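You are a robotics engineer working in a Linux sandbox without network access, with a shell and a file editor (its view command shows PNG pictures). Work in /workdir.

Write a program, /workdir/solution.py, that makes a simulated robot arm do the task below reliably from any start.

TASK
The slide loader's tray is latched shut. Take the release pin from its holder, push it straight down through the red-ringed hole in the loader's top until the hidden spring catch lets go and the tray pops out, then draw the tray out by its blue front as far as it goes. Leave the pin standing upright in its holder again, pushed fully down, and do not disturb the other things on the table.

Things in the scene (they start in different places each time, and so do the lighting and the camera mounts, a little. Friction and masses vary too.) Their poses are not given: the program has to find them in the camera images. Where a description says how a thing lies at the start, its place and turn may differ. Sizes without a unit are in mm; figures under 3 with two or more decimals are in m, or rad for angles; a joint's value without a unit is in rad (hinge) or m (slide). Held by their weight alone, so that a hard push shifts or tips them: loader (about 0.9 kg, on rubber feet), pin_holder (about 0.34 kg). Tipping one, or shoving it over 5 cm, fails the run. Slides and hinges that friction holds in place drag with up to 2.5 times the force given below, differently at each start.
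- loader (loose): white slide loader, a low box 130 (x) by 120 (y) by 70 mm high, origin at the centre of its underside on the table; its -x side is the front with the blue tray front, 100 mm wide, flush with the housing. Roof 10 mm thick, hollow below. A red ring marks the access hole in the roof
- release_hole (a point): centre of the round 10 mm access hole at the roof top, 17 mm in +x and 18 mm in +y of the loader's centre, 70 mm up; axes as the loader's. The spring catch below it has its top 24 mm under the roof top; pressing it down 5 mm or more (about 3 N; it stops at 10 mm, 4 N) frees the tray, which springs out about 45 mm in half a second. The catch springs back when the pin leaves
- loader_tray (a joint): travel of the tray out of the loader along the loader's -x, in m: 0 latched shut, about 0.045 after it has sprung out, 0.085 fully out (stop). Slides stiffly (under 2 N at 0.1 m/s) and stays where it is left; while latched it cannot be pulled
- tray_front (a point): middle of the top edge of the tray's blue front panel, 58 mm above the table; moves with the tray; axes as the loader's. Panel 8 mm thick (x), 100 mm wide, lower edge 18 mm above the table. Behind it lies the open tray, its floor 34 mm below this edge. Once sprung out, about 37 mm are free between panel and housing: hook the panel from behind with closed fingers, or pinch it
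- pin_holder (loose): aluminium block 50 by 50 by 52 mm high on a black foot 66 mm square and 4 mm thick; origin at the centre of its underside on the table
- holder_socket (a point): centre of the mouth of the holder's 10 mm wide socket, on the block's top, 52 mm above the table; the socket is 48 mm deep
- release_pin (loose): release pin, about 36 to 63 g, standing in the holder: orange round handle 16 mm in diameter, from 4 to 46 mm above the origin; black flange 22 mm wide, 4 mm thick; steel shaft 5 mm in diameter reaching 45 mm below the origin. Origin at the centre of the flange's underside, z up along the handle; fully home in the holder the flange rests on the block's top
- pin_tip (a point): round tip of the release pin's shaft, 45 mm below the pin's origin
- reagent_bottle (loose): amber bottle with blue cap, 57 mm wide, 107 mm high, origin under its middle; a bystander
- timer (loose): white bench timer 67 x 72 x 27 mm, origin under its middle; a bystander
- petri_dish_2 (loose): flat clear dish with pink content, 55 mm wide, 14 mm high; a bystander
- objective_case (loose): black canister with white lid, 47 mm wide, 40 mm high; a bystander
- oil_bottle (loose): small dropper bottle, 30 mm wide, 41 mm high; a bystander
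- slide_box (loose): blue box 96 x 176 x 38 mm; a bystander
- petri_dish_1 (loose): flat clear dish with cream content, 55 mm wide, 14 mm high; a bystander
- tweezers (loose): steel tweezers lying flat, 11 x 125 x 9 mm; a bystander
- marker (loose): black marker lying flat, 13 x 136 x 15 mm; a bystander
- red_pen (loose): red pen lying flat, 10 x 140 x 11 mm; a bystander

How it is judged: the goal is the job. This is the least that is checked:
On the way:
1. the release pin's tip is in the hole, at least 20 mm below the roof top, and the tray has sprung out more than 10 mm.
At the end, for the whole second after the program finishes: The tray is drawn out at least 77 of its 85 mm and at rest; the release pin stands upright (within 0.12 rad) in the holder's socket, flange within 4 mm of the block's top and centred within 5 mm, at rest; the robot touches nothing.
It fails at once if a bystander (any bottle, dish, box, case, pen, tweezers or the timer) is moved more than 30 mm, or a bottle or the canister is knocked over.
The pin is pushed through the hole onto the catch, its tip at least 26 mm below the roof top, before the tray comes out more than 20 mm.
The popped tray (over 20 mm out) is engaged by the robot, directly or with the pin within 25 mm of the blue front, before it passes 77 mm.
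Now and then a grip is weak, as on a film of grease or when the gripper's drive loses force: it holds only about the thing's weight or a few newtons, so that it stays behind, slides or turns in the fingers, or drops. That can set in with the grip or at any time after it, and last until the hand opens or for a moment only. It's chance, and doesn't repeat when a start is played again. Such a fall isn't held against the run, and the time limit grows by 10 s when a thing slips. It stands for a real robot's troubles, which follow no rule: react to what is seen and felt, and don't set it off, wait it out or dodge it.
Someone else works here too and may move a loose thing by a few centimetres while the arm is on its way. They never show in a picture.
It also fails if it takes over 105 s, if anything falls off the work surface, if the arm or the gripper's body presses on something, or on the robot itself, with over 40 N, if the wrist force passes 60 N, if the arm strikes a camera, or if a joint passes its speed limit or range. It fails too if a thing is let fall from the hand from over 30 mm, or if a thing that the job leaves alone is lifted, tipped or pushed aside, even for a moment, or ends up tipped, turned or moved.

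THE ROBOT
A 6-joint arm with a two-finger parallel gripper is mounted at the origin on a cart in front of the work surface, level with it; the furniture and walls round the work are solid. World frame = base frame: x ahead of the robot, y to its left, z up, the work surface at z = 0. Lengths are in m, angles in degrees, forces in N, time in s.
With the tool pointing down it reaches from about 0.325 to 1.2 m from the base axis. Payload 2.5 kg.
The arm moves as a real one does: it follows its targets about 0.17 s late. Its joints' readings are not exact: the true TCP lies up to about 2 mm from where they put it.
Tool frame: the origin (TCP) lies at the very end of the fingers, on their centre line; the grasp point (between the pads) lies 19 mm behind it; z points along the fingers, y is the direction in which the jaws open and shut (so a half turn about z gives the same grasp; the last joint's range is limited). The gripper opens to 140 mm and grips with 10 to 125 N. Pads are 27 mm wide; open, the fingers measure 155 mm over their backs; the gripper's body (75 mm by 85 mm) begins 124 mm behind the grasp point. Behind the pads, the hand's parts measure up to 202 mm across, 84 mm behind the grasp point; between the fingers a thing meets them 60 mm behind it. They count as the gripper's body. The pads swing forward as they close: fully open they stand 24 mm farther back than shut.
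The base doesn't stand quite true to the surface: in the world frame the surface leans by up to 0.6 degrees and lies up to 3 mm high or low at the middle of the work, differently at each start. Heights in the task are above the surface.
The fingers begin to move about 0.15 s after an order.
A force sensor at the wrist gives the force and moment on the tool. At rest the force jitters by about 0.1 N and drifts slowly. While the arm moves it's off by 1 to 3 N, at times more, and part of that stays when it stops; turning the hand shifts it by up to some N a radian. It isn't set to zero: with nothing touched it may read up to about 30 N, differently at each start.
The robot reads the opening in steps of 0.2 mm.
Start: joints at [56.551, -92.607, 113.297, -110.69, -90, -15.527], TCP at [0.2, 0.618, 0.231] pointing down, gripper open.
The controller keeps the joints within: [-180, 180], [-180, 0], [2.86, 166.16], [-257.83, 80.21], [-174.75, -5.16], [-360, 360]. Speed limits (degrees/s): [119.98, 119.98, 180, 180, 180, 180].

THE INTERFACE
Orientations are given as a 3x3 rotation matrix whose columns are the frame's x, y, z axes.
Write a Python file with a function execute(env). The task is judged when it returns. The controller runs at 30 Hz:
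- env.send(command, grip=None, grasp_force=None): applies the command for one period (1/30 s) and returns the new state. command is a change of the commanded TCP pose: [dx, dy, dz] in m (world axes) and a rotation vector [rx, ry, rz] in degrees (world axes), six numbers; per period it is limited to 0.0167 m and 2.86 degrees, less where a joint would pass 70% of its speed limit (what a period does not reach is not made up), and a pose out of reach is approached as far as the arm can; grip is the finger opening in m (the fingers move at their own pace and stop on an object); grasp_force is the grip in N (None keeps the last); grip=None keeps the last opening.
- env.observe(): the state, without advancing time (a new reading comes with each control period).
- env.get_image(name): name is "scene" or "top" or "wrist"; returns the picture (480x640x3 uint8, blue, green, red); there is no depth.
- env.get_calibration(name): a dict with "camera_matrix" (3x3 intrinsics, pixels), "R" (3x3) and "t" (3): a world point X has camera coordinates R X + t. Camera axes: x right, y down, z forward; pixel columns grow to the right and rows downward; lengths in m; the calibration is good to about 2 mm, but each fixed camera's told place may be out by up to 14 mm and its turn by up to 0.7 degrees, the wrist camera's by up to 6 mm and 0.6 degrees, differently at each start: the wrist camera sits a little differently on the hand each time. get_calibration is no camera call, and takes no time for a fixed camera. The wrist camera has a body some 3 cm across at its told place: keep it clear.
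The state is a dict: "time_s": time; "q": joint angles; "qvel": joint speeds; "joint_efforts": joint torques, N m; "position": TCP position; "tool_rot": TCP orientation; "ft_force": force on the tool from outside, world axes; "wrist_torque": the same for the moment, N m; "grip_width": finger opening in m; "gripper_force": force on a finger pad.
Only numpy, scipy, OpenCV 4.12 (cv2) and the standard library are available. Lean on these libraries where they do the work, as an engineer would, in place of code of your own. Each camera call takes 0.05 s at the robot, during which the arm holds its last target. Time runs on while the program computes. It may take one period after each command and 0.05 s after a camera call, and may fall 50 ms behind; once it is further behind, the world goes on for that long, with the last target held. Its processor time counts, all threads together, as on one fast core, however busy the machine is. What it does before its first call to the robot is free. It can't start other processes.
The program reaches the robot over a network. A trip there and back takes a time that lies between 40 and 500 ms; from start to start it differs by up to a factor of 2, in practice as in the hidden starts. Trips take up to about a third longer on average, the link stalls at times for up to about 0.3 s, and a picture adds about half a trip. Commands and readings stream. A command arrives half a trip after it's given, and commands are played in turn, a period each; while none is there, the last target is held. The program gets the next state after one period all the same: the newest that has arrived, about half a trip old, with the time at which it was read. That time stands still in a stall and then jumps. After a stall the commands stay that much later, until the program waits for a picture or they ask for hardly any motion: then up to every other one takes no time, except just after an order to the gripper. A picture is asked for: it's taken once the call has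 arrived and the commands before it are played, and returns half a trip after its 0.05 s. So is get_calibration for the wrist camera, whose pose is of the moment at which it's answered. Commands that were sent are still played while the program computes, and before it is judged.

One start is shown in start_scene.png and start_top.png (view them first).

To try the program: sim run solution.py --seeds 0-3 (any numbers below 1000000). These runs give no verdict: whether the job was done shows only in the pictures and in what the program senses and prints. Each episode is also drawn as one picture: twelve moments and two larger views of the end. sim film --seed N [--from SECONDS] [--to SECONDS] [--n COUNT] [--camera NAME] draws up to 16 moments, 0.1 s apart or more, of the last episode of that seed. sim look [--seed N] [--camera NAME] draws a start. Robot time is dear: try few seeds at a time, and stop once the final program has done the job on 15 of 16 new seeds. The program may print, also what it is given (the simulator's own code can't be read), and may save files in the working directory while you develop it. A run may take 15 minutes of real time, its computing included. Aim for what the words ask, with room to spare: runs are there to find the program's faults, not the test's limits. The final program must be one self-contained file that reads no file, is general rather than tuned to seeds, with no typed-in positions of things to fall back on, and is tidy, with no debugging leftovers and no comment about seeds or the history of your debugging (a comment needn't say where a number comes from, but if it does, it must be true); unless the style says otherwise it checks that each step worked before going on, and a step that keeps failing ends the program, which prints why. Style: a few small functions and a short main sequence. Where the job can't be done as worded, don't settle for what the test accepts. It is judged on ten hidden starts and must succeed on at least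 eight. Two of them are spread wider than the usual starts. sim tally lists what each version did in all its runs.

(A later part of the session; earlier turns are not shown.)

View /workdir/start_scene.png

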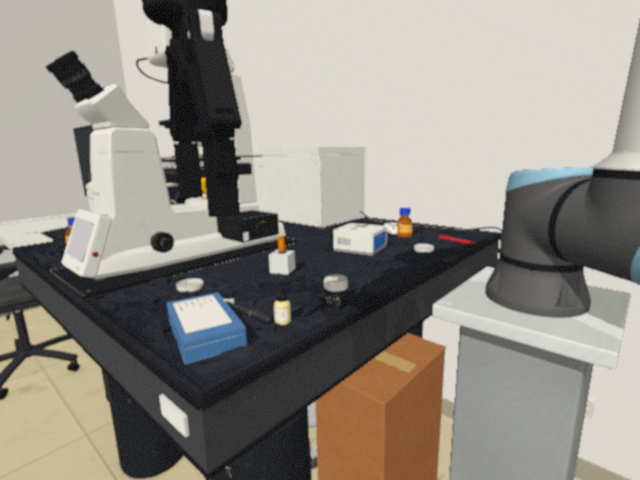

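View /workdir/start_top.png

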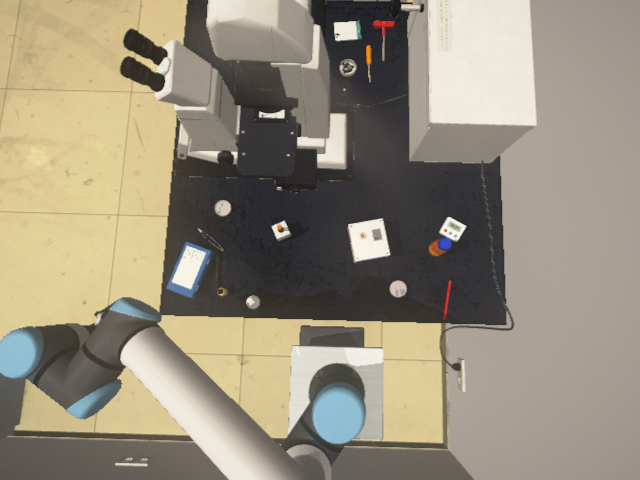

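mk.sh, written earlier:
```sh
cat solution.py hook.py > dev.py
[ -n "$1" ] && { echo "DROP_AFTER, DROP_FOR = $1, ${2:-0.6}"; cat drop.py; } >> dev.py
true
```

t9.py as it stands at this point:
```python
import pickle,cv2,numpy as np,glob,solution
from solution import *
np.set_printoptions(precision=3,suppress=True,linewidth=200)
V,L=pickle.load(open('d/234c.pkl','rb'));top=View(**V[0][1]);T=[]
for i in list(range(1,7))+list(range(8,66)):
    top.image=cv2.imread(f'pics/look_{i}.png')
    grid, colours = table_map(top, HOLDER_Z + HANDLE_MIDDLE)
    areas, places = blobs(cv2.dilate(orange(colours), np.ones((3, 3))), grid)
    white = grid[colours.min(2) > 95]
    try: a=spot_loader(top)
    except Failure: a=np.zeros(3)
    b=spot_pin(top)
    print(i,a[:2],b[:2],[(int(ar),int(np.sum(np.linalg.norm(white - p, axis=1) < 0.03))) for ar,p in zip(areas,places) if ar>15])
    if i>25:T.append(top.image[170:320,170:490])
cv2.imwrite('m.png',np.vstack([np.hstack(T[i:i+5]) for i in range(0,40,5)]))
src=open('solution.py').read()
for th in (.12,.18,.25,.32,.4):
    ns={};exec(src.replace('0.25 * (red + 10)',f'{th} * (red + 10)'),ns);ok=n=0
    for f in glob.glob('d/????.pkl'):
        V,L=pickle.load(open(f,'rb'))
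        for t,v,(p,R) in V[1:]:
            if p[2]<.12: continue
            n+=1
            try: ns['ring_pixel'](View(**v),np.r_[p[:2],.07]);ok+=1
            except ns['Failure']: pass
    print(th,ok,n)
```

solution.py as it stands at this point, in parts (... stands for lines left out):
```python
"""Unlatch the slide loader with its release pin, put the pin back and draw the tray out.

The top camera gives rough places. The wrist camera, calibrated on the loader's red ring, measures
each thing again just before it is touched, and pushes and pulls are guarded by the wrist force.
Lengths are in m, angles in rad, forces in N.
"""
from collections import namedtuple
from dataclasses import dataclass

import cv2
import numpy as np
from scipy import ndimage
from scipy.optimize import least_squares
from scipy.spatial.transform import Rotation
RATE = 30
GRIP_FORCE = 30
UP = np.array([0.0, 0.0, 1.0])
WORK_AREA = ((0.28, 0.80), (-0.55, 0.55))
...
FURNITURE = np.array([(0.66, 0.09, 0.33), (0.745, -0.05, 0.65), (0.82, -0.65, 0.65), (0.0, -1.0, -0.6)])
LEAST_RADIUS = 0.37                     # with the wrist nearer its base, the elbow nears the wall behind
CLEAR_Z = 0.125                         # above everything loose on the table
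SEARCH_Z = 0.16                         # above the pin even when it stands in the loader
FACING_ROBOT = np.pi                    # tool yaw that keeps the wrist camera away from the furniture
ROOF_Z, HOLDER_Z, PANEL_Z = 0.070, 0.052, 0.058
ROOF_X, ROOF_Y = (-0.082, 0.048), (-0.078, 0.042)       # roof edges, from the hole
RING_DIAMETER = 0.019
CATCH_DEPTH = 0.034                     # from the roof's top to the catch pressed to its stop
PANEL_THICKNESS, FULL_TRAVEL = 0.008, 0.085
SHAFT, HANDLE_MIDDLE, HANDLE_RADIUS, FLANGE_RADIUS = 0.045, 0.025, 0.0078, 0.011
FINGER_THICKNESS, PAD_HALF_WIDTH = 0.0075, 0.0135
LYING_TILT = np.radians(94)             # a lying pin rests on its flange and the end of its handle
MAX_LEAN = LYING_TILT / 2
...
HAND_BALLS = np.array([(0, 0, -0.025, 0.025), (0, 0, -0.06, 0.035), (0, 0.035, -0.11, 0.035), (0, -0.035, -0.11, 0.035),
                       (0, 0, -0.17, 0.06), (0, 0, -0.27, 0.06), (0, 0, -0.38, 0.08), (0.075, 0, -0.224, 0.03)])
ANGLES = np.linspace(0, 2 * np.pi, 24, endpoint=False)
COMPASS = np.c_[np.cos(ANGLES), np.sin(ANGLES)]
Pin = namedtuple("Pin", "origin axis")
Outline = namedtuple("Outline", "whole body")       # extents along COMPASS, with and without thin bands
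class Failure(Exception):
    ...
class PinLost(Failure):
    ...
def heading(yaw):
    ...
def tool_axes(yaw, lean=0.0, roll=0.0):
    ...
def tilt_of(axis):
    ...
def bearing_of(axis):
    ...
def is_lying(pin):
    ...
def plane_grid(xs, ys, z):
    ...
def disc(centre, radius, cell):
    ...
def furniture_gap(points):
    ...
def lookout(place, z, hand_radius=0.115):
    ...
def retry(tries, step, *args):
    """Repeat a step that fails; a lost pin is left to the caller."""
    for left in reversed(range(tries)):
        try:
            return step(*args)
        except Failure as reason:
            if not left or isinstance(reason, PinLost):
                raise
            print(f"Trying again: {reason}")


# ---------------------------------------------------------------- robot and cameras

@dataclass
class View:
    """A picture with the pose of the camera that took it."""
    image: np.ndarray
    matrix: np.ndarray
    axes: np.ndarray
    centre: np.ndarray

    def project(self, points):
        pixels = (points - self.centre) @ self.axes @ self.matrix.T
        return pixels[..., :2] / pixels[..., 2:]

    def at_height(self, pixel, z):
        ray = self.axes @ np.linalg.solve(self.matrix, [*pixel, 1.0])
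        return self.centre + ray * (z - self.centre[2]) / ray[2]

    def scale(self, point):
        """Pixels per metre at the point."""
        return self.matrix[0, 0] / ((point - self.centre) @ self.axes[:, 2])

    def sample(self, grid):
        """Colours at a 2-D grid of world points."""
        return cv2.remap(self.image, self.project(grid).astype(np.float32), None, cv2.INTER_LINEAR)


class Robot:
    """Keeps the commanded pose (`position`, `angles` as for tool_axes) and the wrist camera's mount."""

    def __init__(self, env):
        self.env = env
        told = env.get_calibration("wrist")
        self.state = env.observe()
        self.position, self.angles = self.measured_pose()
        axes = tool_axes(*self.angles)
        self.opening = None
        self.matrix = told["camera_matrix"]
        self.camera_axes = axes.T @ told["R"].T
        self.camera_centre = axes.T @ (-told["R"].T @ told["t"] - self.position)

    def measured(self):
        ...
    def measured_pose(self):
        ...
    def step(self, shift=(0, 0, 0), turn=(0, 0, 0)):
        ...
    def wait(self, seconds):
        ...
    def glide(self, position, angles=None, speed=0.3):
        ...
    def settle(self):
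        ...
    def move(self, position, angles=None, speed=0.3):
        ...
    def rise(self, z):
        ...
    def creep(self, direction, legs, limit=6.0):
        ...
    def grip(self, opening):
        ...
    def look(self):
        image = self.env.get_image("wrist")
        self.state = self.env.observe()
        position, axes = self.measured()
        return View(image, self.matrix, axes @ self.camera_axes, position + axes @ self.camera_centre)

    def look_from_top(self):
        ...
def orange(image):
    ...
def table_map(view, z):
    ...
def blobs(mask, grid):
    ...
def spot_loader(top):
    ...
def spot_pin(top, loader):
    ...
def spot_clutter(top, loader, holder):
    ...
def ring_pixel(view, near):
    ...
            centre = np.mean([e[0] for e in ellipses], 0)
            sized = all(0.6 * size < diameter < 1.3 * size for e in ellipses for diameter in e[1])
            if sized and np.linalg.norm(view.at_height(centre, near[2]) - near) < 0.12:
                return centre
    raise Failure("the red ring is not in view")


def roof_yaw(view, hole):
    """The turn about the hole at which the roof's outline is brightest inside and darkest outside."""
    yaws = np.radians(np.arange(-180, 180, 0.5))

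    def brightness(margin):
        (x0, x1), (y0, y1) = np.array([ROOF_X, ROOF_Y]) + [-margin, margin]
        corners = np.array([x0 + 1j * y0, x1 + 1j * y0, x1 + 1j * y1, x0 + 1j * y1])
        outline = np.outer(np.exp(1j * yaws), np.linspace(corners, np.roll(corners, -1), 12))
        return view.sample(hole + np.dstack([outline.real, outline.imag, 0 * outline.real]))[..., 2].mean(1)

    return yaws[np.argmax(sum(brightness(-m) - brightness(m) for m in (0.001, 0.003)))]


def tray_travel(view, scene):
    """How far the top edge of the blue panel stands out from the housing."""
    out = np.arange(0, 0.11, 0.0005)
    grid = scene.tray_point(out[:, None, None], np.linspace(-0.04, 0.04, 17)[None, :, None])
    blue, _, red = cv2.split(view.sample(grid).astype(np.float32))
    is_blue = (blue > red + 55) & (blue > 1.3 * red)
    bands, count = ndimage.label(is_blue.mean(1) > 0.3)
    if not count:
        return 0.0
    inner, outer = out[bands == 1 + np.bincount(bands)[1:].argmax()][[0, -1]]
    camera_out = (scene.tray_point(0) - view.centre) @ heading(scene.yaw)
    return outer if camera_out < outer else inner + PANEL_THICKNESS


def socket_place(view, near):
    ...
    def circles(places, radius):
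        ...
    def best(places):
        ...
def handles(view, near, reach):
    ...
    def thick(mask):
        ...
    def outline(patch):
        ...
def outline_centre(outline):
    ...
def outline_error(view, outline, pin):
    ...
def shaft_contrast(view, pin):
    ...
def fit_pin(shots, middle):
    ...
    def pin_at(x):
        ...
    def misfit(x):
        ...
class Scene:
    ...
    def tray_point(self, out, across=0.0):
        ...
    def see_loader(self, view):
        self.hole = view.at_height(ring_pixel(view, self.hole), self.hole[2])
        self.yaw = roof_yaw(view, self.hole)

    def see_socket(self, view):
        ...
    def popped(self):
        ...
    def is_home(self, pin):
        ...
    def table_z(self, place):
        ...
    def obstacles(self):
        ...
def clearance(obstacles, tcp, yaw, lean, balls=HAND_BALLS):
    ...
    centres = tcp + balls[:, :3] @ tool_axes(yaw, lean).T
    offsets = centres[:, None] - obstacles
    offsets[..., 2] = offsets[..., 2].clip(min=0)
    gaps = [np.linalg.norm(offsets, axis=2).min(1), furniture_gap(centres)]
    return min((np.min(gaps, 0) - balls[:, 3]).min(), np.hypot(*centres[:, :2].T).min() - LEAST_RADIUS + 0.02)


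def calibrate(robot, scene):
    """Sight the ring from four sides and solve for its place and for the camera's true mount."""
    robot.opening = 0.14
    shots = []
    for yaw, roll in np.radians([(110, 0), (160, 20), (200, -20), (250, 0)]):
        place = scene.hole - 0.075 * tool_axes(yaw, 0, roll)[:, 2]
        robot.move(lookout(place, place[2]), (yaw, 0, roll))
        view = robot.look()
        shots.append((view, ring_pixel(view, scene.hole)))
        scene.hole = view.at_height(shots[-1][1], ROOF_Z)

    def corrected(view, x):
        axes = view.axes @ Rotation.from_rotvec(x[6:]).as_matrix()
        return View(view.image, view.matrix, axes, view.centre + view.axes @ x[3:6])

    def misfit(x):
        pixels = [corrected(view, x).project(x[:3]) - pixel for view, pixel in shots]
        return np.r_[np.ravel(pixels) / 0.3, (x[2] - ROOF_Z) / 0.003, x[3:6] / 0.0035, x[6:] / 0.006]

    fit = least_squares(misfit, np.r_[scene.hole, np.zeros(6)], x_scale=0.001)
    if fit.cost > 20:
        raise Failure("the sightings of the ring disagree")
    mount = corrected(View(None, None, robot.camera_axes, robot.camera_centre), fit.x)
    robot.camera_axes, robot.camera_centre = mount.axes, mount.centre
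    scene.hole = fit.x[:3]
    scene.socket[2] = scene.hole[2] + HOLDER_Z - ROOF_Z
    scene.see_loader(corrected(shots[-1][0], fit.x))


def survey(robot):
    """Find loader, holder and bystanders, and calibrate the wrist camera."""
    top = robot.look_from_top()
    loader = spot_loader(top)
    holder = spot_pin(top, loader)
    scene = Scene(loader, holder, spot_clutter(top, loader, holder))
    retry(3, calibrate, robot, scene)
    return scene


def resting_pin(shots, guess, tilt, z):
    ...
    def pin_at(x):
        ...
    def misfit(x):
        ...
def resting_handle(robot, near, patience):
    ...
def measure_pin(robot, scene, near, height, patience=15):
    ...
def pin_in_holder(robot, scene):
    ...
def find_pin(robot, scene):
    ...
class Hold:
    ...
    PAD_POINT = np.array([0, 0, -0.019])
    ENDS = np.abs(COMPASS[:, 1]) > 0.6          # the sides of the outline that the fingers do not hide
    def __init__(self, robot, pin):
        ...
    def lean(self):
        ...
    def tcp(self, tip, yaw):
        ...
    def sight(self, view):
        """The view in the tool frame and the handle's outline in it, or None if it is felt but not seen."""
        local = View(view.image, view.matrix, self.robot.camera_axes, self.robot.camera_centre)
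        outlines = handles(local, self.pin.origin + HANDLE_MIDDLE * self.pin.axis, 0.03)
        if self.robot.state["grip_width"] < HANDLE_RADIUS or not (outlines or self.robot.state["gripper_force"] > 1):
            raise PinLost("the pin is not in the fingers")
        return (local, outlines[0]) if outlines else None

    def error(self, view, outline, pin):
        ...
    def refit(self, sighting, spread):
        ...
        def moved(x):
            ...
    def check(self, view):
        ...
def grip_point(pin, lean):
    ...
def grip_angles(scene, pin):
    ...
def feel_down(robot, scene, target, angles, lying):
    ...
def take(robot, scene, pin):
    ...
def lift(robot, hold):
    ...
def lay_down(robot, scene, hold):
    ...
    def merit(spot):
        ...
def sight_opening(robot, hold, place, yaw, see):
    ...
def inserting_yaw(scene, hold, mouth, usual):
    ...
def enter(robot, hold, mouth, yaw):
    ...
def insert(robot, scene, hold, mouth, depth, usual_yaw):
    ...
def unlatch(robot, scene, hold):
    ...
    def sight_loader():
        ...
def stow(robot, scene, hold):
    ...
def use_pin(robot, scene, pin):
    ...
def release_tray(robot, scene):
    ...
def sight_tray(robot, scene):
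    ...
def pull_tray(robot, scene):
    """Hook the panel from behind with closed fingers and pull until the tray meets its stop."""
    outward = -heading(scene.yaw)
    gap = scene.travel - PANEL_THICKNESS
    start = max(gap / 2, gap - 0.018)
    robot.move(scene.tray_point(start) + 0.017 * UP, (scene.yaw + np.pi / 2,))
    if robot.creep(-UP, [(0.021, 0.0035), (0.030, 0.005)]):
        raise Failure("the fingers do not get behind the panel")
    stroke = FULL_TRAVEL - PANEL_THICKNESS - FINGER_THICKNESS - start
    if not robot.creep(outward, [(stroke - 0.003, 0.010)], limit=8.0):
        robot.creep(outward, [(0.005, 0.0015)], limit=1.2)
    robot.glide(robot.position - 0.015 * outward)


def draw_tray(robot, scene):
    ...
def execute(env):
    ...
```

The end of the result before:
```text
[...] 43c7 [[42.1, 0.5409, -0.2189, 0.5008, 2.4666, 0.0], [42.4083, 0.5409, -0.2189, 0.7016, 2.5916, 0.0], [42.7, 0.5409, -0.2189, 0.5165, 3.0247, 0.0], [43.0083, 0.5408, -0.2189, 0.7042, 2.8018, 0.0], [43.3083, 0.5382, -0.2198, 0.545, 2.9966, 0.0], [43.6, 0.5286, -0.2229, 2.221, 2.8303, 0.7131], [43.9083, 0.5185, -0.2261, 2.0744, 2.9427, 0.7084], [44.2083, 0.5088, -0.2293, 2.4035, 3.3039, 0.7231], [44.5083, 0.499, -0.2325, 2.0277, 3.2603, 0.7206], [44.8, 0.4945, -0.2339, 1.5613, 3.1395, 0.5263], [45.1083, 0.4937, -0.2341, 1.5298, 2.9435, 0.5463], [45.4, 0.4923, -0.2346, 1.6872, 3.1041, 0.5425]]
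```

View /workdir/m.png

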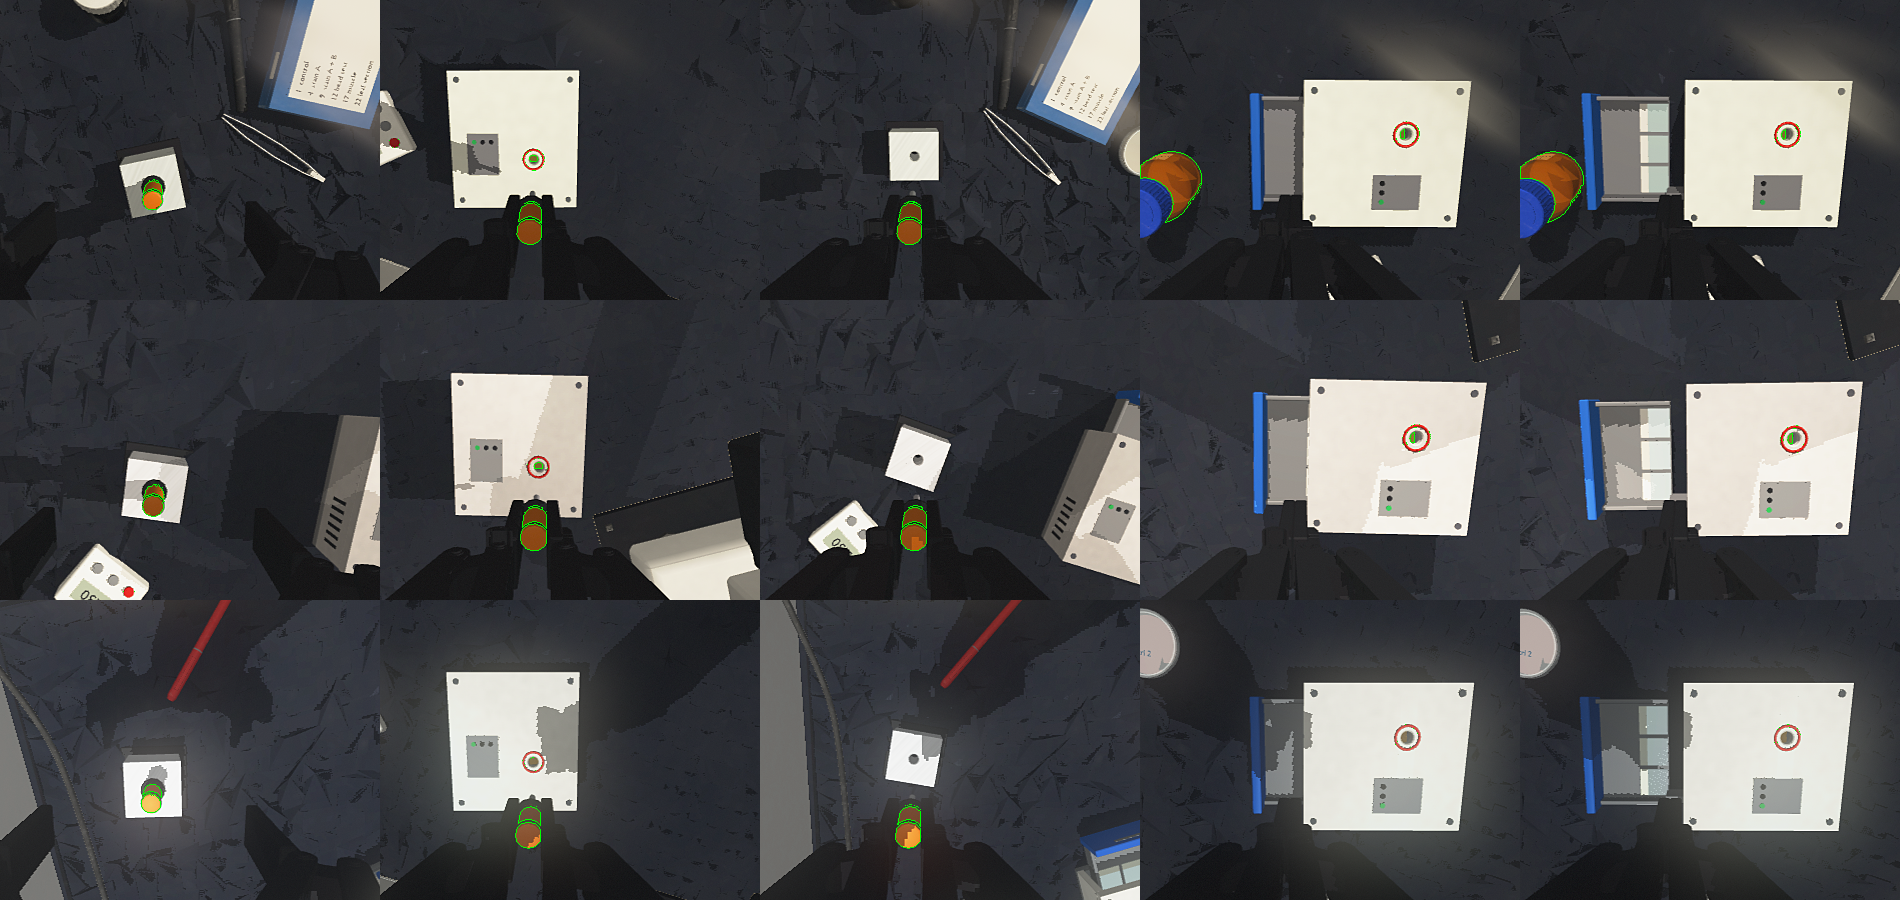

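```bash
cd /workdir; cat > t10.py <<'E'
import pickle,cv2,numpy as np
from solution import *
np.set_printoptions(precision=1,suppress=True,linewidth=200)
for f,hz in (('4c13',None),('43c7',None),('b6ba',None),('7fc3',.0689),('b673',.0689),('47ff',.0709),('54b3',.0689)):
    V,L=pickle.load(open(f'd/{f}.pkl','rb'))
    z=hz or L[L[:,0]>L[-1,0]-8,6].min()+.013+.012
    for i in (9,-2,-1):
        v=View(**V[i][1]);sc=Scene(np.r_[V[i][2][0][:2],z],None,None)
        try: sc.see_loader(v)
        except Failure: continue
        out=[]
        for d,e,mid in ((0,.048,(0,-.018)),(np.pi,.082,(0,-.018)),(np.pi/2,.042,(-.017,0)),(-np.pi/2,.078,(-.017,0))):
            r=np.arange(e-.008,e+.008,.0002);s=np.linspace(-.03,.03,9)
            g=sc.hole+mid[0]*heading(sc.yaw)+mid[1]*heading(sc.yaw+np.pi/2)+r[:,None,None]*heading(sc.yaw+d)+s[None,:,None]*heading(sc.yaw+d+np.pi/2)
            b=np.median(v.sample(g)[...,2].astype(float),1);out.append((r[np.argmin(b[4:]-b[:-4])+2]-e)*1e3)
        print(f,i,round(z,4),sc.hole[:2]*1000,round(np.degrees(sc.yaw),1),np.array(out),round(tray_travel(v,sc)*1e3,1),v.matrix[0,0].round())
V,L=pickle.load(open('d/4c13.pkl','rb'));print(L[(L[:,0]>44.8)&(L[:,0]<47)][::3][:,[0,1,4,7,8,11]].round(4).tolist())
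E
python3 t10.py
```

```text
4c13 9 0.0736 [664.2 -83.5] -16.5 [0.6 1.6 1.  1.6] 0.0 352.0
4c13 -2 0.0736 [666.1 -83.4] -18.5 [1.8 3.4 0.6 2.4] 47.0 352.0
4c13 -1 0.0736 [666.1 -83.6] -16.0 [0.8 3.  1.4 2. ] 89.5 352.0
43c7 9 0.0709 [ 630.5 -171. ] 18.0 [ 0.6 -0.4 -0.  -0.2] 0.0 352.0
43c7 -2 0.0709 [ 629.9 -171. ] 18.0 [-0.  -0.2 -0.4 -0.6] 43.0 352.0
43c7 -1 0.0709 [ 629.2 -171.3] 18.0 [ 0.2 -0.2 -0.2  0. ] 83.0 352.0
b6ba 9 0.0695 [ 639.  -195.8] 23.0 [-0.  -0.2 -0.2 -0.6] 0.0 352.0
b6ba -2 0.0695 [ 637.6 -196.1] 23.0 [-0.8  0.  -0.2 -0.4] 43.5 352.0
b6ba -1 0.0695 [ 637.  -196.2] 23.0 [-0.2 -0.4 -0.4 -0.4] 83.5 352.0
7fc3 9 0.0689 [ 595.6 -146.9] -15.5 [-0.  -0.4 -0.  -0.4] 0.0 352.0
7fc3 -2 0.0689 [ 594.6 -146.4] -16.0 [-0.8  0.4 -0.4 -0.4] 43.0 352.0
7fc3 -1 0.0689 [ 594.  -146.3] -15.5 [-0.8 -0.2 -0.4 -0.8] 84.0 352.0
b673 -2 0.0689 [618.6 104.7] 13.5 [0.6 1.2 0.8 0.6] 45.5 352.0
b673 -1 0.0689 [618.6 104.7] 13.0 [0.8 1.  0.4 0.8] 86.0 352.0
47ff 9 0.0709 [520.4  93.1] -12.0 [ 0.4 -0.4  0.2  0.2] 0.0 352.0
47ff -2 0.0709 [520.2  94.1] -12.0 [0.4 0.4 0.4 0.2] 44.0 352.0
47ff -1 0.0709 [519.7  94.1] -12.0 [ 0.4  0.4  0.2 -0.2] 84.5 352.0
54b3 9 0.0689 [ 518.6 -194.7] 12.5 [0.6 0.8 0.4 1.2] 0.0 352.0
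54b3 -2 0.0689 [ 520.4 -194.3] 12.5 [0.2 0.8 0.2 0.8] 46.0 352.0
54b3 -1 0.0689 [ 520.4 -194.1] 12.5 [0.2 1.6 0.6 1. ] 86.0 352.0
[[44.825, 0.5197, 0.5185, -9.6815, 5.4705, 0.3798], [44.9333, 0.5194, 0.5181, -9.4814, 5.3027, 0.4009], [45.025, 0.519, 0.5177, -9.6478, 5.2059, 0.4095], [45.1333, 0.5185, 0.5172, -9.7438, 5.2939, 0.4025], [45.2333, 0.5181, 0.5169, -9.653, 5.3817, 0.4022], [45.3333, 0.5177, 0.5164, -9.5374, 5.3485, 0.4051], [45.4333, 0.5172, 0.516, -9.7724, 5.3704, 0.4035], [45.5333, 0.5168, 0.5156, -10.0773, 5.4627, 0.4042], [45.6333, 0.5164, 0.5151, -9.8266, 5.3058, 0.4041], [45.725, 0.516, 0.5148, -9.826, 5.6202, 0.4039], [45.8333, 0.5155, 0.5148, -9.6841, 5.5773, 0.4038], [45.9333, 0.5151, 0.5148, -9.905, 5.3873, 0.3931], [46.0333, 0.515, 0.5201, -9.5265, 5.3745, 0.5767], [46.1333, 0.515, 0.5285, -10.1838, 5.5124, 0.3222], [46.2333, 0.5174, 0.529, -11.267, 6.8919, 0.0], [46.3333, 0.5235, 0.529, -9.6178, 6.7141, 0.0], [46.4333, 0.5272, 0.529, -9.8665, 6.8391, 0.0], [46.5333, 0.5283, 0.529, -10.5916, 6.2967, 0.0], [46.6333, 0.5286, 0.529, -10.7252, 6.7591, 0.0], [46.7333, 0.5289, 0.529, -9.8551, 6.11, 0.0], [46.8333, 0.5292, 0.529, -10.852, 5.8445, 0.0], [46.9333, 0.5294, 0.529, -9.5557, 6.5013, 0.0]]
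```

```bash
cd /workdir; python3 - <<'E'
s=open('solution.py').read()
def rep(a,b):
    global s
    assert s.count(a)==1,a
    s=s.replace(a,b)
def between(a,b,new):
    global s
    i=s.index(a);j=s.index(b,i);s=s[:i]+new+s[j:]
between("def roof_yaw(","def tray_travel",'''def fit_roof(view, hole):
    """The yaw and relative size at which the roof's outline is brightest inside and darkest outside."""
    def best(yaws, sizes, margins):
        poses = np.outer(np.exp(1j * yaws), sizes).ravel()

        def brightness(margin):
            (x0, x1), (y0, y1) = np.array([ROOF_X, ROOF_Y]) + [-margin, margin]
            corners = np.array([x0 + 1j * y0, x1 + 1j * y0, x1 + 1j * y1, x0 + 1j * y1])
            outline = np.outer(poses, np.linspace(corners, np.roll(corners, -1), 12))
            return view.sample(hole + np.dstack([outline.real, outline.imag, 0 * outline.real]))[..., 2].mean(1)

        pose = poses[np.argmax(sum(brightness(-m) - brightness(m) for m in margins))]
        return np.angle(pose), abs(pose)

    yaw, _ = best(np.radians(np.arange(360)), [1.0], (0.002, 0.005))
    return best(yaw + np.radians(np.arange(-5, 5, 0.33)), np.arange(0.94, 1.06, 0.0025), (0.0004, 0.001))


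''')
rep("self.yaw = roof_yaw(view, self.hole)","self.yaw, _ = fit_roof(view, self.hole)")
between("def calibrate(","def survey",'''def corrected(view, fix):
    """The view with its camera shifted (fix[:3]), turned (fix[3:6]) and zoomed (fix[6])."""
    matrix = view.matrix @ np.diag([1 + fix[6], 1 + fix[6], 1])
    axes = view.axes @ Rotation.from_rotvec(fix[3:6]).as_matrix()
    return View(view.image, matrix, axes, view.centre + view.axes @ fix[:3])


def solve_camera(shots, hole):
    """The hole's place and the camera's correction, from (view, ring pixel) pairs and the roof's size."""
    last = shots[-1][0]
    true_scale = last.scale(hole) * fit_roof(last, hole)[1]

    def misfit(x):
        place, fix = x[:3], x[3:]
        pixels = np.ravel([corrected(view, fix).project(place) - pixel for view, pixel in shots])
        size = corrected(last, fix).scale(place) / true_scale - 1
        return np.r_[pixels / 0.3, size / 0.003, (place[2] - ROOF_Z) / 0.003, fix / ([0.0035] * 3 + [0.006] * 3 + [0.01])]

    fit = least_squares(misfit, np.r_[hole, np.zeros(7)], x_scale=0.001)
    if fit.cost > 25:
        raise Failure("the sightings of the ring disagree")
    return fit.x[:3], fit.x[3:]


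def calibrate(robot, scene):
    """Sight the ring from four sides to find its place and the wrist camera's true mount."""
    robot.opening = 0.14
    shots = []
    for yaw, roll in np.radians([(110, 0), (160, 20), (200, -20), (250, 0)]):
        place = scene.hole - 0.075 * tool_axes(yaw, 0, roll)[:, 2]
        robot.move(lookout(place, place[2]), (yaw, 0, roll))
        view = robot.look()
        shots.append((view, ring_pixel(view, scene.hole)))
        scene.hole = view.at_height(shots[-1][1], ROOF_Z)
    scene.hole, fix = solve_camera(shots, scene.hole)
    robot.camera = corrected(robot.camera, fix)
    scene.socket[2] = scene.hole[2] + HOLDER_Z - ROOF_Z
    scene.see_loader(corrected(view, fix))


''')
rep('''        self.matrix = told["camera_matrix"]
        self.camera_axes = axes.T @ told["R"].T
        self.camera_centre = axes.T @ (-told["R"].T @ told["t"] - self.position)
''','''        centre = -told["R"].T @ told["t"]
        self.camera = View(None, told["camera_matrix"], axes.T @ told["R"].T, axes.T @ (centre - self.position))
''')
rep("and the wrist camera's mount.","and the wrist camera in the tool frame.")
rep("View(image, self.matrix, axes @ self.camera_axes, position + axes @ self.camera_centre)","View(image, self.camera.matrix, axes @ self.camera.axes, position + axes @ self.camera.centre)")
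rep("View(view.image, view.matrix, self.robot.camera_axes, self.robot.camera_centre)","replace(self.robot.camera, image=view.image)")
rep("import dataclass","import dataclass, replace")
rep('''        return np.r_[pixels / 0.3, size / 0.003, (place[2] - ROOF_Z) / 0.003, fix / ([0.0035] * 3 + [0.006] * 3 + [0.01])]
''','''        spreads = np.repeat([0.0035, 0.006, 0.01], [3, 3, 1])
        return np.r_[pixels / 0.3, size / 0.003, (place[2] - ROOF_Z) / 0.003, fix / spreads]
''')
rep("[(0.005, 0.0015)], limit=1.2","[(0.006, 0.0015)], limit=1.2")
open('solution.py','w').write(s)
E
cat > t11.py <<'E'
import pickle,cv2,numpy as np,glob,solution
from solution import *
np.set_printoptions(precision=1,suppress=True,linewidth=200)
ls=solution.least_squares
def spy(*a,**k):
    global C;r=ls(*a,**k);C=r.cost;return r
solution.least_squares=spy
for f in sorted(glob.glob('d/????.pkl')):
    V,L=pickle.load(open(f,'rb'));shots=[];hole=np.r_[V[1][2][0][:2],.07]
    for t,v,_ in V[1:5]:
        v=View(**v);shots.append((v,ring_pixel(v,hole)));hole=v.at_height(shots[-1][1],.07)
    s0=fit_roof(v,hole)[1];hole,fix=solve_camera(shots,hole)
    p,R=V[4][2];cam=corrected(View(None,v.matrix,R.T@v.axes,R.T@(v.centre-p)),fix);o=[]
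    for i in (9,-2,-1):
        p,R=V[i][2];w=View(V[i][1]['image'],cam.matrix,R@cam.axes,p+R@cam.centre);sc=Scene(hole.copy(),None,None)
        try: sc.see_loader(w);o.append(f'{(sc.hole-hole)[:2]*1e3} {np.degrees(sc.yaw):.1f} s{fit_roof(w,sc.hole)[1]:.3f} t{tray_travel(w,sc)*1e3:.1f}')
        except Failure: pass
    print(f[2:6],f'{s0:.3f} c{C:.1f} z{hole[2]*1e3:.1f}',fix*1e3,*o,sep=' | ')
E
python3 t11.py
```

```text
0a6d | 0.985 c4.0 z66.9 | [-1.9  3.3 -0.2 -4.  -1.8 -2.4 -0.4] | [ 0.1 -0.1] -10.0 s0.997 t44.0 | [-1.5  0.1] -10.1 s0.997 t84.5
234c | 1.020 c3.7 z70.8 | [-1.7 -1.6  2.7  1.4 -1.5 -1.7  6.5] | [ 0.3 -0.6] -5.4 s1.000 t0.0 | [1.2 0.1] -5.4 s1.000 t8.0 | [ 0.7 -0.9] -5.4 s0.997 t0.0
3b7c | 1.015 c4.9 z70.7 | [ 0.3  0.4  2.3 -0.2  0.1 -1.7  5.6] | [ 0.1 -0.1] -14.4 s1.002 t0.0
43c7 | 0.997 c3.5 z70.9 | [ 1.5 -2.2 -1.3  2.1  1.5 -2.8 -3.3] | [0.3 0. ] 18.3 s1.000 t0.0 | [0.1 0.3] 17.9 s1.000 t43.5 | [-0.7 -0. ] 17.9 s1.002 t83.5
47e1 | 1.010 c5.3 z69.0 | [-3.6 -0.1  2.3 -0.  -3.3  2.   5.8]
47ff | 1.010 c4.3 z70.8 | [ 0.3 -1.3  1.   1.4  0.3 -1.2  2.6] | [ 0.3 -0.1] -12.1 s1.000 t0.0 | [-0.   0.9] -12.1 s1.002 t44.0 | [-0.5  0.9] -12.1 s1.000 t84.0
4c13 | 1.032 c4.7 z73.3 | [-2.1 -2.6  2.6  3.4 -0.1 -1.9  7.2] | [0.3 0.2] -17.7 s1.000 t0.0 | [0.1 0.2] -17.7 s1.005 t44.5 | [ 0.2 -0. ] -17.7 s1.005 t84.5
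4d75 | 1.000 c5.1 z66.8 | [-0.4 -1.   1.5  0.4  0.1 -1.8  4. ] | [0.3 0.2] 3.9 s1.002 t0.0
54b3 | 1.005 c3.5 z69.0 | [-2.8  0.1  1.4 -0.7 -2.5  2.1  3.6] | [ 0.1 -0. ] 12.6 s1.000 t0.0 | [ 0.4 -0.3] 12.6 s1.000 t44.5 | [ 0.5 -0.1] 12.6 s1.000 t84.5
6949 | 0.987 c4.1 z67.3 | [-3.  -3.4 -1.   3.4 -3.2 -2.5 -2.5] | [ 0.3 -0.1] -21.4 s0.997 t0.0
7fc3 | 0.990 c3.2 z68.9 | [ 2.9 -2.  -1.4  2.4  2.6 -1.6 -3.6] | [ 0.2 -0.3] -15.7 s1.000 t0.0 | [-0.   0.4] -15.7 s1.000 t44.5 | [-0.6  0.4] -15.7 s0.997 t85.0
92d6 | 1.005 c4.2 z69.4 | [-1.2 -2.1  0.8  1.8 -1.2 -0.5  2.1] | [ 0.2 -0.1] 16.9 s1.002 t0.0
b673 | 1.000 c7.9 z68.9 | [-0.6 -1.6 -0.   1.5  2.9 -1.2  0.7] | [0.  0.1] 13.3 s1.005 t44.5 | [0.1 0.1] 13.3 s1.007 t85.0
b6ba | 0.985 c2.5 z69.6 | [ 1.2 -0.5 -2.4  0.3  1.1 -2.1 -6.1] | [ 0.4 -0.2] 22.9 s1.000 t0.0 | [-0.5  0. ] 22.9 s1.002 t44.0 | [-1. -0.] 22.9 s1.002 t84.5
bce9 | 0.992 c3.8 z67.6 | [-1.8 -3.1 -0.4  3.3 -1.9 -0.8 -0.8] | [-0.  -0.2] -18.7 s0.995 t44.0
d6f7 | 0.995 c5.3 z71.4 | [-0.6  2.4 -1.7  2.2 -0.2  5.4 -2.8] | [ 0.4 -0. ] -19.1 s0.997 t0.0
```

```bash
cd /workdir; awk 'length>120' solution.py; python3 -m pyflakes solution.py 2>/dev/null; sim run solution.py --seeds 200-207
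```

```text
seed 200: ran (48.77 s, 0.07 s of it while the program computed)
  peaks (forces smoothed over 0.04 s; joint_speed as a share of its limit): {'wrist_N': 18.19, 'joint_speed': 0.55}
  printed:
    The pin has shifted in the fingers.
    Done: the pin is back in its holder and the tray is out 84 mm.
seed 201: ran (54.72 s, 0.07 s of it while the program computed)
  peaks (forces smoothed over 0.04 s; joint_speed as a share of its limit): {'wrist_N': 21.0, 'joint_speed': 0.5}
  printed:
    Done: the pin is back in its holder and the tray is out 84 mm.
seed 202: ran (48.5 s, 0.07 s of it while the program computed)
  peaks (forces smoothed over 0.04 s; joint_speed as a share of its limit): {'wrist_N': 15.65, 'joint_speed': 0.49}
  printed:
    Done: the pin is back in its holder and the tray is out 84 mm.
seed 203: ran (51.1 s, 0.08 s of it while the program computed)
  peaks (forces smoothed over 0.04 s; joint_speed as a share of its limit): {'wrist_N': 17.96, 'joint_speed': 0.47}; upsets: ['loader was moved 23 mm at 3.4 s']
  printed:
    Done: the pin is back in its holder and the tray is out 85 mm.
seed 204: ran (50.18 s, 0.07 s of it while the program computed)
  peaks (forces smoothed over 0.04 s; joint_speed as a share of its limit): {'wrist_N': 18.8, 'joint_speed': 0.55}
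  printed:
    Done: the pin is back in its holder and the tray is out 84 mm.
seed 205: ran (56.14 s, 0.08 s of it while the program computed)
  peaks (forces smoothed over 0.04 s; joint_speed as a share of its limit): {'wrist_N': 19.21, 'joint_speed': 0.45}; upsets: ['loader was moved 21 mm at 3.5 s']
  printed:
    Done: the pin is back in its holder and the tray is out 84 mm.
seed 206: ran (50.76 s, 0.15 s of it while the program computed)
  peaks (forces smoothed over 0.04 s; joint_speed as a share of its limit): {'wrist_N': 18.85, 'joint_speed': 0.53}; upsets: ['loader was moved 22 mm at 3.2 s']
  printed:
    Done: the pin is back in its holder and the tray is out 84 mm.
seed 207: ran (64.81 s, 0.13 s of it while the program computed)
  peaks (forces smoothed over 0.04 s; joint_speed as a share of its limit): {'wrist_N': 22.02, 'joint_speed': 0.52}; upsets: ['loader was moved 16 mm at 2.8 s']
  printed:
    Looking for the pin: the grip is weak
    Done: the pin is back in its holder and the tray is out 85 mm.
seed 200 drawn, picture: /workdir/pics/film_41_200.png
seed 201 drawn, picture: /workdir/pics/film_41_201.png
seed 202 drawn, picture: /workdir/pics/film_41_202.png
seed 203 drawn, picture: /workdir/pics/film_41_203.png
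seed 204 drawn, picture: /workdir/pics/film_41_204.png
seed 205 drawn, picture: /workdir/pics/film_41_205.png
seed 206 drawn, picture: /workdir/pics/film_41_206.png
seed 207 drawn, picture: /workdir/pics/film_41_207.png
8 run
```

```bash
cd /workdir; sim run solution.py --seeds 208-215; python3 -c "
import cv2,numpy as np,glob
T=[cv2.resize(cv2.imread(glob.glob(f'pics/film_*_{s}.png')[0])[675:],(640,240),interpolation=cv2.INTER_AREA) for s in range(200,216)]
T+=[T[0]*0]*2
cv2.imwrite('m.png',np.vstack([np.hstack(T[i:i+3]) for i in range(0,18,3)]))"
```

View /workdir/m.png

```text
seed 208: ran (49.53 s, 0.15 s of it while the program computed)
  peaks (forces smoothed over 0.04 s; joint_speed as a share of its limit): {'wrist_N': 16.63, 'joint_speed': 0.5}
  printed:
    Done: the pin is back in its holder and the tray is out 85 mm.
seed 209: ran (59.85 s, 0.17 s of it while the program computed)
  peaks (forces smoothed over 0.04 s; joint_speed as a share of its limit): {'wrist_N': 18.2, 'joint_speed': 0.54}
  printed:
    Looking for the pin: the grip is weak
    Done: the pin is back in its holder and the tray is out 84 mm.
seed 210: ran (55.54 s, 0.13 s of it while the program computed)
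  peaks (forces smoothed over 0.04 s; joint_speed as a share of its limit): {'wrist_N': 19.1, 'joint_speed': 0.53}; upsets: ['loader was moved 23 mm at 3.1 s']
  printed:
    The pin has shifted in the fingers.
    Done: the pin is back in its holder and the tray is out 84 mm.
seed 211: ran (53.07 s, 0.08 s of it while the program computed)
  peaks (forces smoothed over 0.04 s; joint_speed as a share of its limit): {'wrist_N': 16.36, 'joint_speed': 0.48}; upsets: ['loader was moved 22 mm at 3.2 s']
  printed:
    Done: the pin is back in its holder and the tray is out 84 mm.
seed 212: ran (55.54 s, 0.07 s of it while the program computed)
  peaks (forces smoothed over 0.04 s; joint_speed as a share of its limit): {'wrist_N': 18.0, 'joint_speed': 0.51}
  printed:
    Trying again: the red ring is not in view
    Done: the pin is back in its holder and the tray is out 84 mm.
seed 213: ran (54.17 s, 0.09 s of it while the program computed)
  peaks (forces smoothed over 0.04 s; joint_speed as a share of its limit): {'wrist_N': 20.63, 'joint_speed': 0.5}
  printed:
    Done: the pin is back in its holder and the tray is out 85 mm.
seed 214: ran (60.71 s, 0.15 s of it while the program computed)
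  peaks (forces smoothed over 0.04 s; joint_speed as a share of its limit): {'wrist_N': 17.37, 'joint_speed': 0.51}; upsets: ['loader was moved 24 mm at 2.7 s']
  printed:
    Looking for the pin: the grip is weak
    Done: the pin is back in its holder and the tray is out 84 mm.
seed 215: ran (49.88 s, 0.08 s of it while the program computed)
  peaks (forces smoothed over 0.04 s; joint_speed as a share of its limit): {'wrist_N': 16.17, 'joint_speed': 0.52}; upsets: ['loader was moved 25 mm at 2.7 s']
  printed:
    Done: the pin is back in its holder and the tray is out 84 mm.
seed 208 drawn, picture: /workdir/pics/film_49_208.png
seed 209 drawn, picture: /workdir/pics/film_49_209.png
seed 210 drawn, picture: /workdir/pics/film_49_210.png
seed 211 drawn, picture: /workdir/pics/film_49_211.png
seed 212 drawn, picture: /workdir/pics/film_49_212.png
seed 213 drawn, picture: /workdir/pics/film_49_213.png
seed 214 drawn, picture: /workdir/pics/film_49_214.png
seed 215 drawn, picture: /workdir/pics/film_49_215.png
8 run
```

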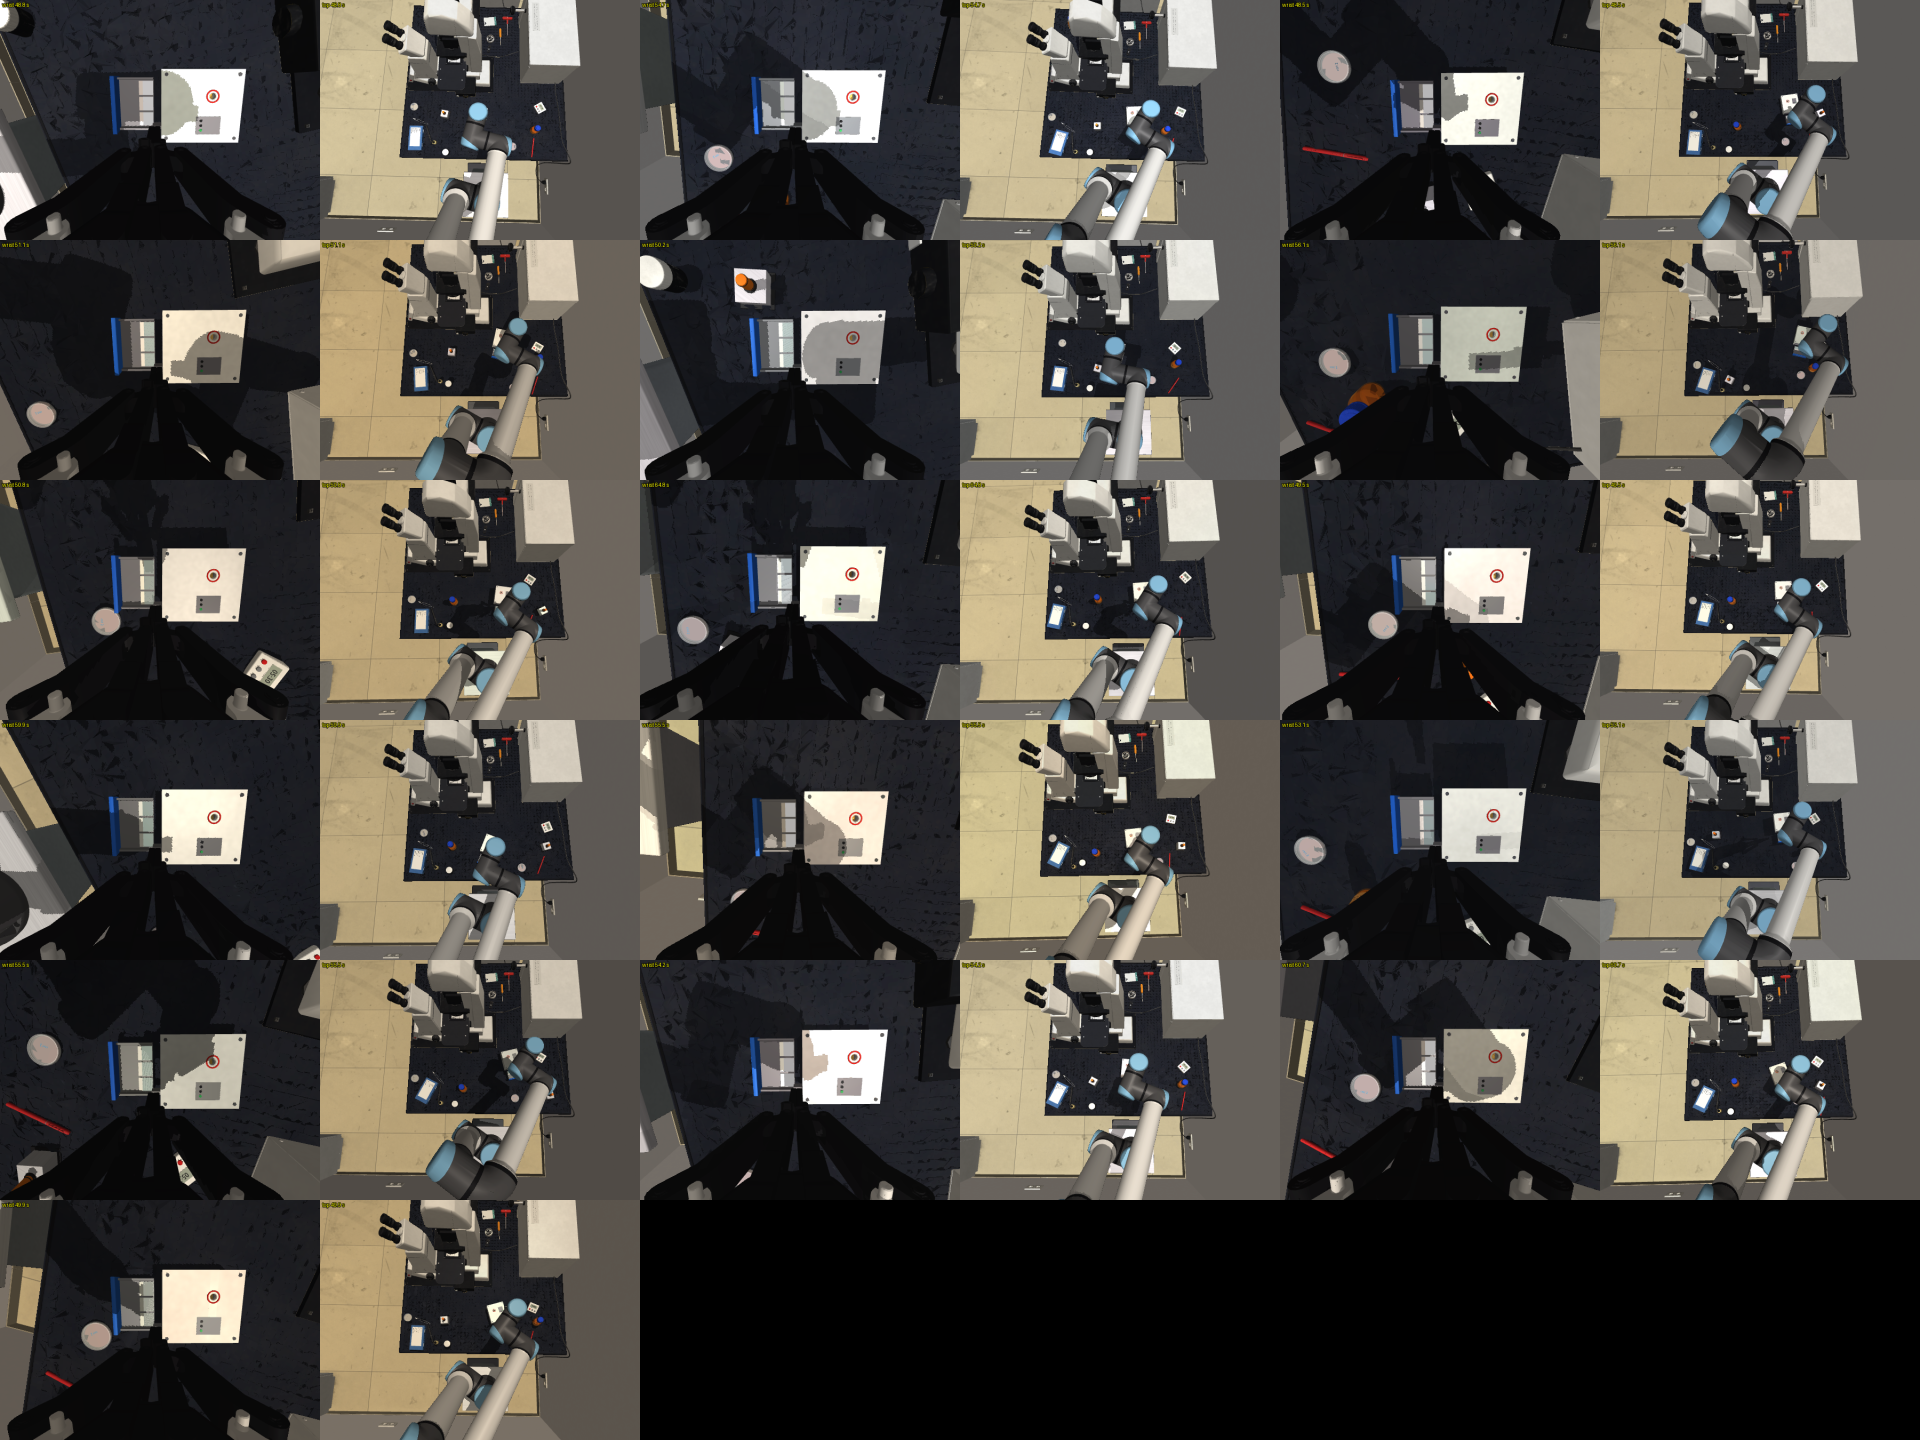

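```bash
cd /workdir; sim film --seed 212 --from 3.5 --to 11 --n 16 --camera wrist; sh mk.sh 2.3; sed -i '/^def draw_tray(\*a): pass/d' dev.py; sim run dev.py --seeds 14; sim tally | tail -8
```

```text
picture: /workdir/pics/part_0_212.png
seed 14: ran (96.77 s, 0.3 s of it while the program computed)
  peaks (forces smoothed over 0.04 s; joint_speed as a share of its limit): {'wrist_N': 18.95, 'joint_speed': 0.52}
  printed:
    dropped at [0.5667 0.1066 0.1751]
    Looking for the pin: the pin is not in the fingers
    Done: the pin is back in its holder and the tray is out 84 mm.
    dump 92d6
seed 14 drawn, picture: /workdir/pics/film_50_14.png
1 run
version 12, dev.py: 2 runs, on seeds 7-8; peak wrist force 18 N, highest fall 87 mm, largest shift of a thing to be left alone 0 mm
version 13, dev.py: 2 runs, on seeds 9-10; peak wrist force 26 N, highest fall 13 mm, largest shift of a thing to be left alone 0 mm
version 14, dev.py: 6 runs, on seeds 7-12; peak wrist force 20 N, highest fall 0 mm, largest shift of a thing to be left alone 0 mm
version 15, dev.py: 2 runs, on seeds 11-12; peak wrist force 18 N, highest fall 2 mm, largest shift of a thing to be left alone 0 mm
version 16, dev.py: 2 runs, on seeds 13-14; peak wrist force 19 N, highest fall 97 mm, largest shift of a thing to be left alone 0 mm
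version 17, dev.py: 3 runs, on seeds 23,129,135; peak wrist force 20 N, highest fall 0 mm, largest shift of a thing to be left alone 0 mm
version 18, solution.py as it stands: 16 runs, on seeds 200-215; peak wrist force 22 N, highest fall 0 mm, largest shift of a thing to be left alone 0 mm
version 19, dev.py: 1 runs, on seeds 14; peak wrist force 19 N, highest fall 75 mm, largest shift of a thing to be left alone 0 mm
```

View /workdir/pics/part_0_212.png

```bash
cd /workdir; sim tally | head -12; wc -l solution.py; grep -n 'print\|open(' solution.py; mkdir -p scratch; mv t*.py e?.py hook.py drop.py dev.py show.py mk.sh m*.png d scratch/; ls
```

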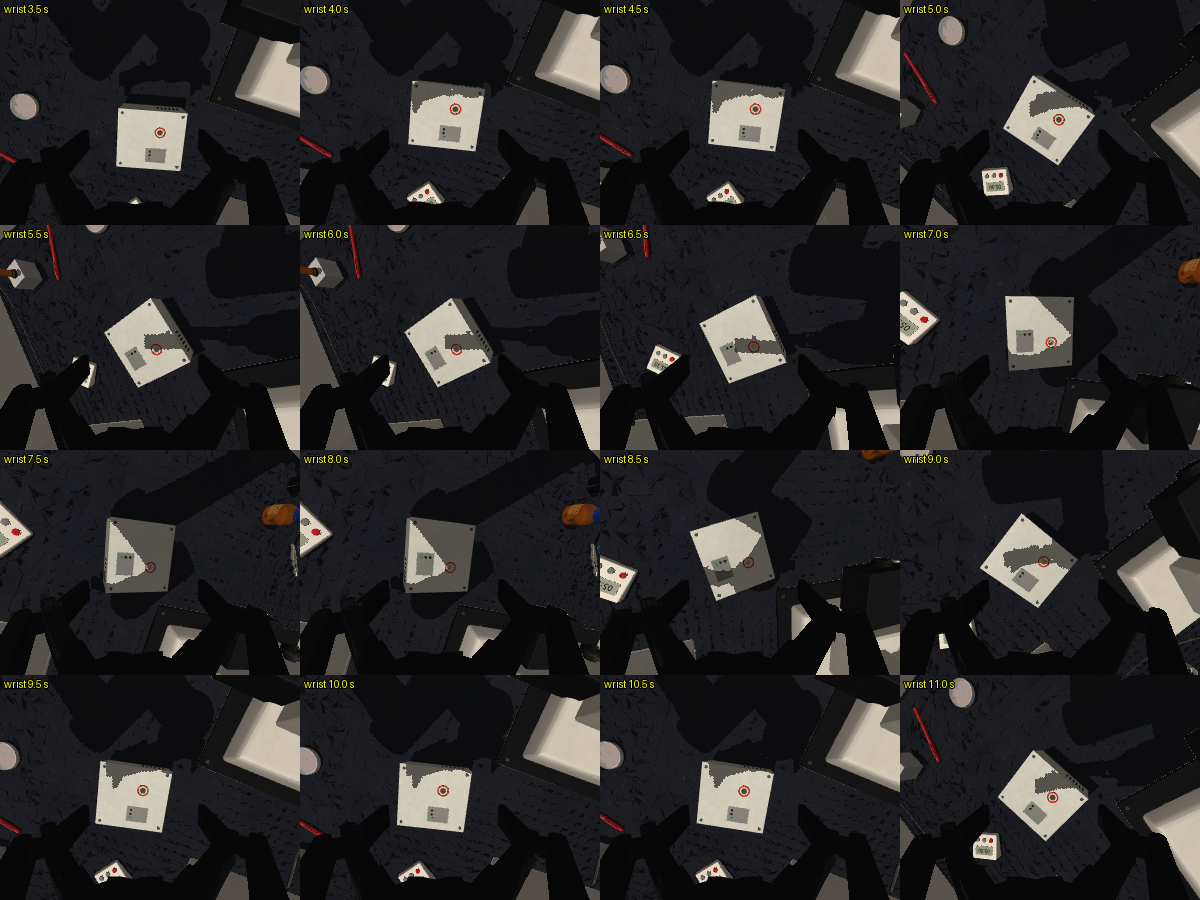

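```text
versions 1-7: 11 runs
version 8, dev.py: 1 runs, on seeds 6; peak wrist force 15 N, highest fall 0 mm, largest shift of a thing to be left alone 0 mm
version 9, dev.py: 1 runs, on seeds 6; peak wrist force 41 N, highest fall 94 mm, largest shift of a thing to be left alone 0 mm
version 10, dev.py: 1 runs, on seeds 6; peak wrist force 2 N, highest fall 0 mm, largest shift of a thing to be left alone 0 mm
version 11, dev.py: 2 runs, on seeds 3-4; peak wrist force 20 N, highest fall 93 mm, largest shift of a thing to be left alone 0 mm
version 12, dev.py: 2 runs, on seeds 7-8; peak wrist force 18 N, highest fall 87 mm, largest shift of a thing to be left alone 0 mm
version 13, dev.py: 2 runs, on seeds 9-10; peak wrist force 26 N, highest fall 13 mm, largest shift of a thing to be left alone 0 mm
version 14, dev.py: 6 runs, on seeds 7-12; peak wrist force 20 N, highest fall 0 mm, largest shift of a thing to be left alone 0 mm
version 15, dev.py: 2 runs, on seeds 11-12; peak wrist force 18 N, highest fall 2 mm, largest shift of a thing to be left alone 0 mm
version 16, dev.py: 2 runs, on seeds 13-14; peak wrist force 19 N, highest fall 97 mm, largest shift of a thing to be left alone 0 mm
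version 17, dev.py: 3 runs, on seeds 23,129,135; peak wrist force 20 N, highest fall 0 mm, largest shift of a thing to be left alone 0 mm
version 18, solution.py as it stands: 16 runs, on seeds 200-215; peak wrist force 22 N, highest fall 0 mm, largest shift of a thing to be left alone 0 mm
939 solution.py
109:            print(f"Trying again: {reason}")
620:                    print(f"Searching on: {reason}")
682:            print("The pin has shifted in the fingers.")
866:            print(f"Putting the pin back for a fresh grip: {reason}")
877:            print(f"Looking for the pin: {reason}")
924:            print(f"Trying again: {reason}")
937:        print(f"Done: the pin is back in its holder and the tray is out {1000 * scene.travel:.0f} mm.")
939:        print(f"Stopped: {reason}.")
pics
scratch
solution.py
start_scene.png
start_top.png
```

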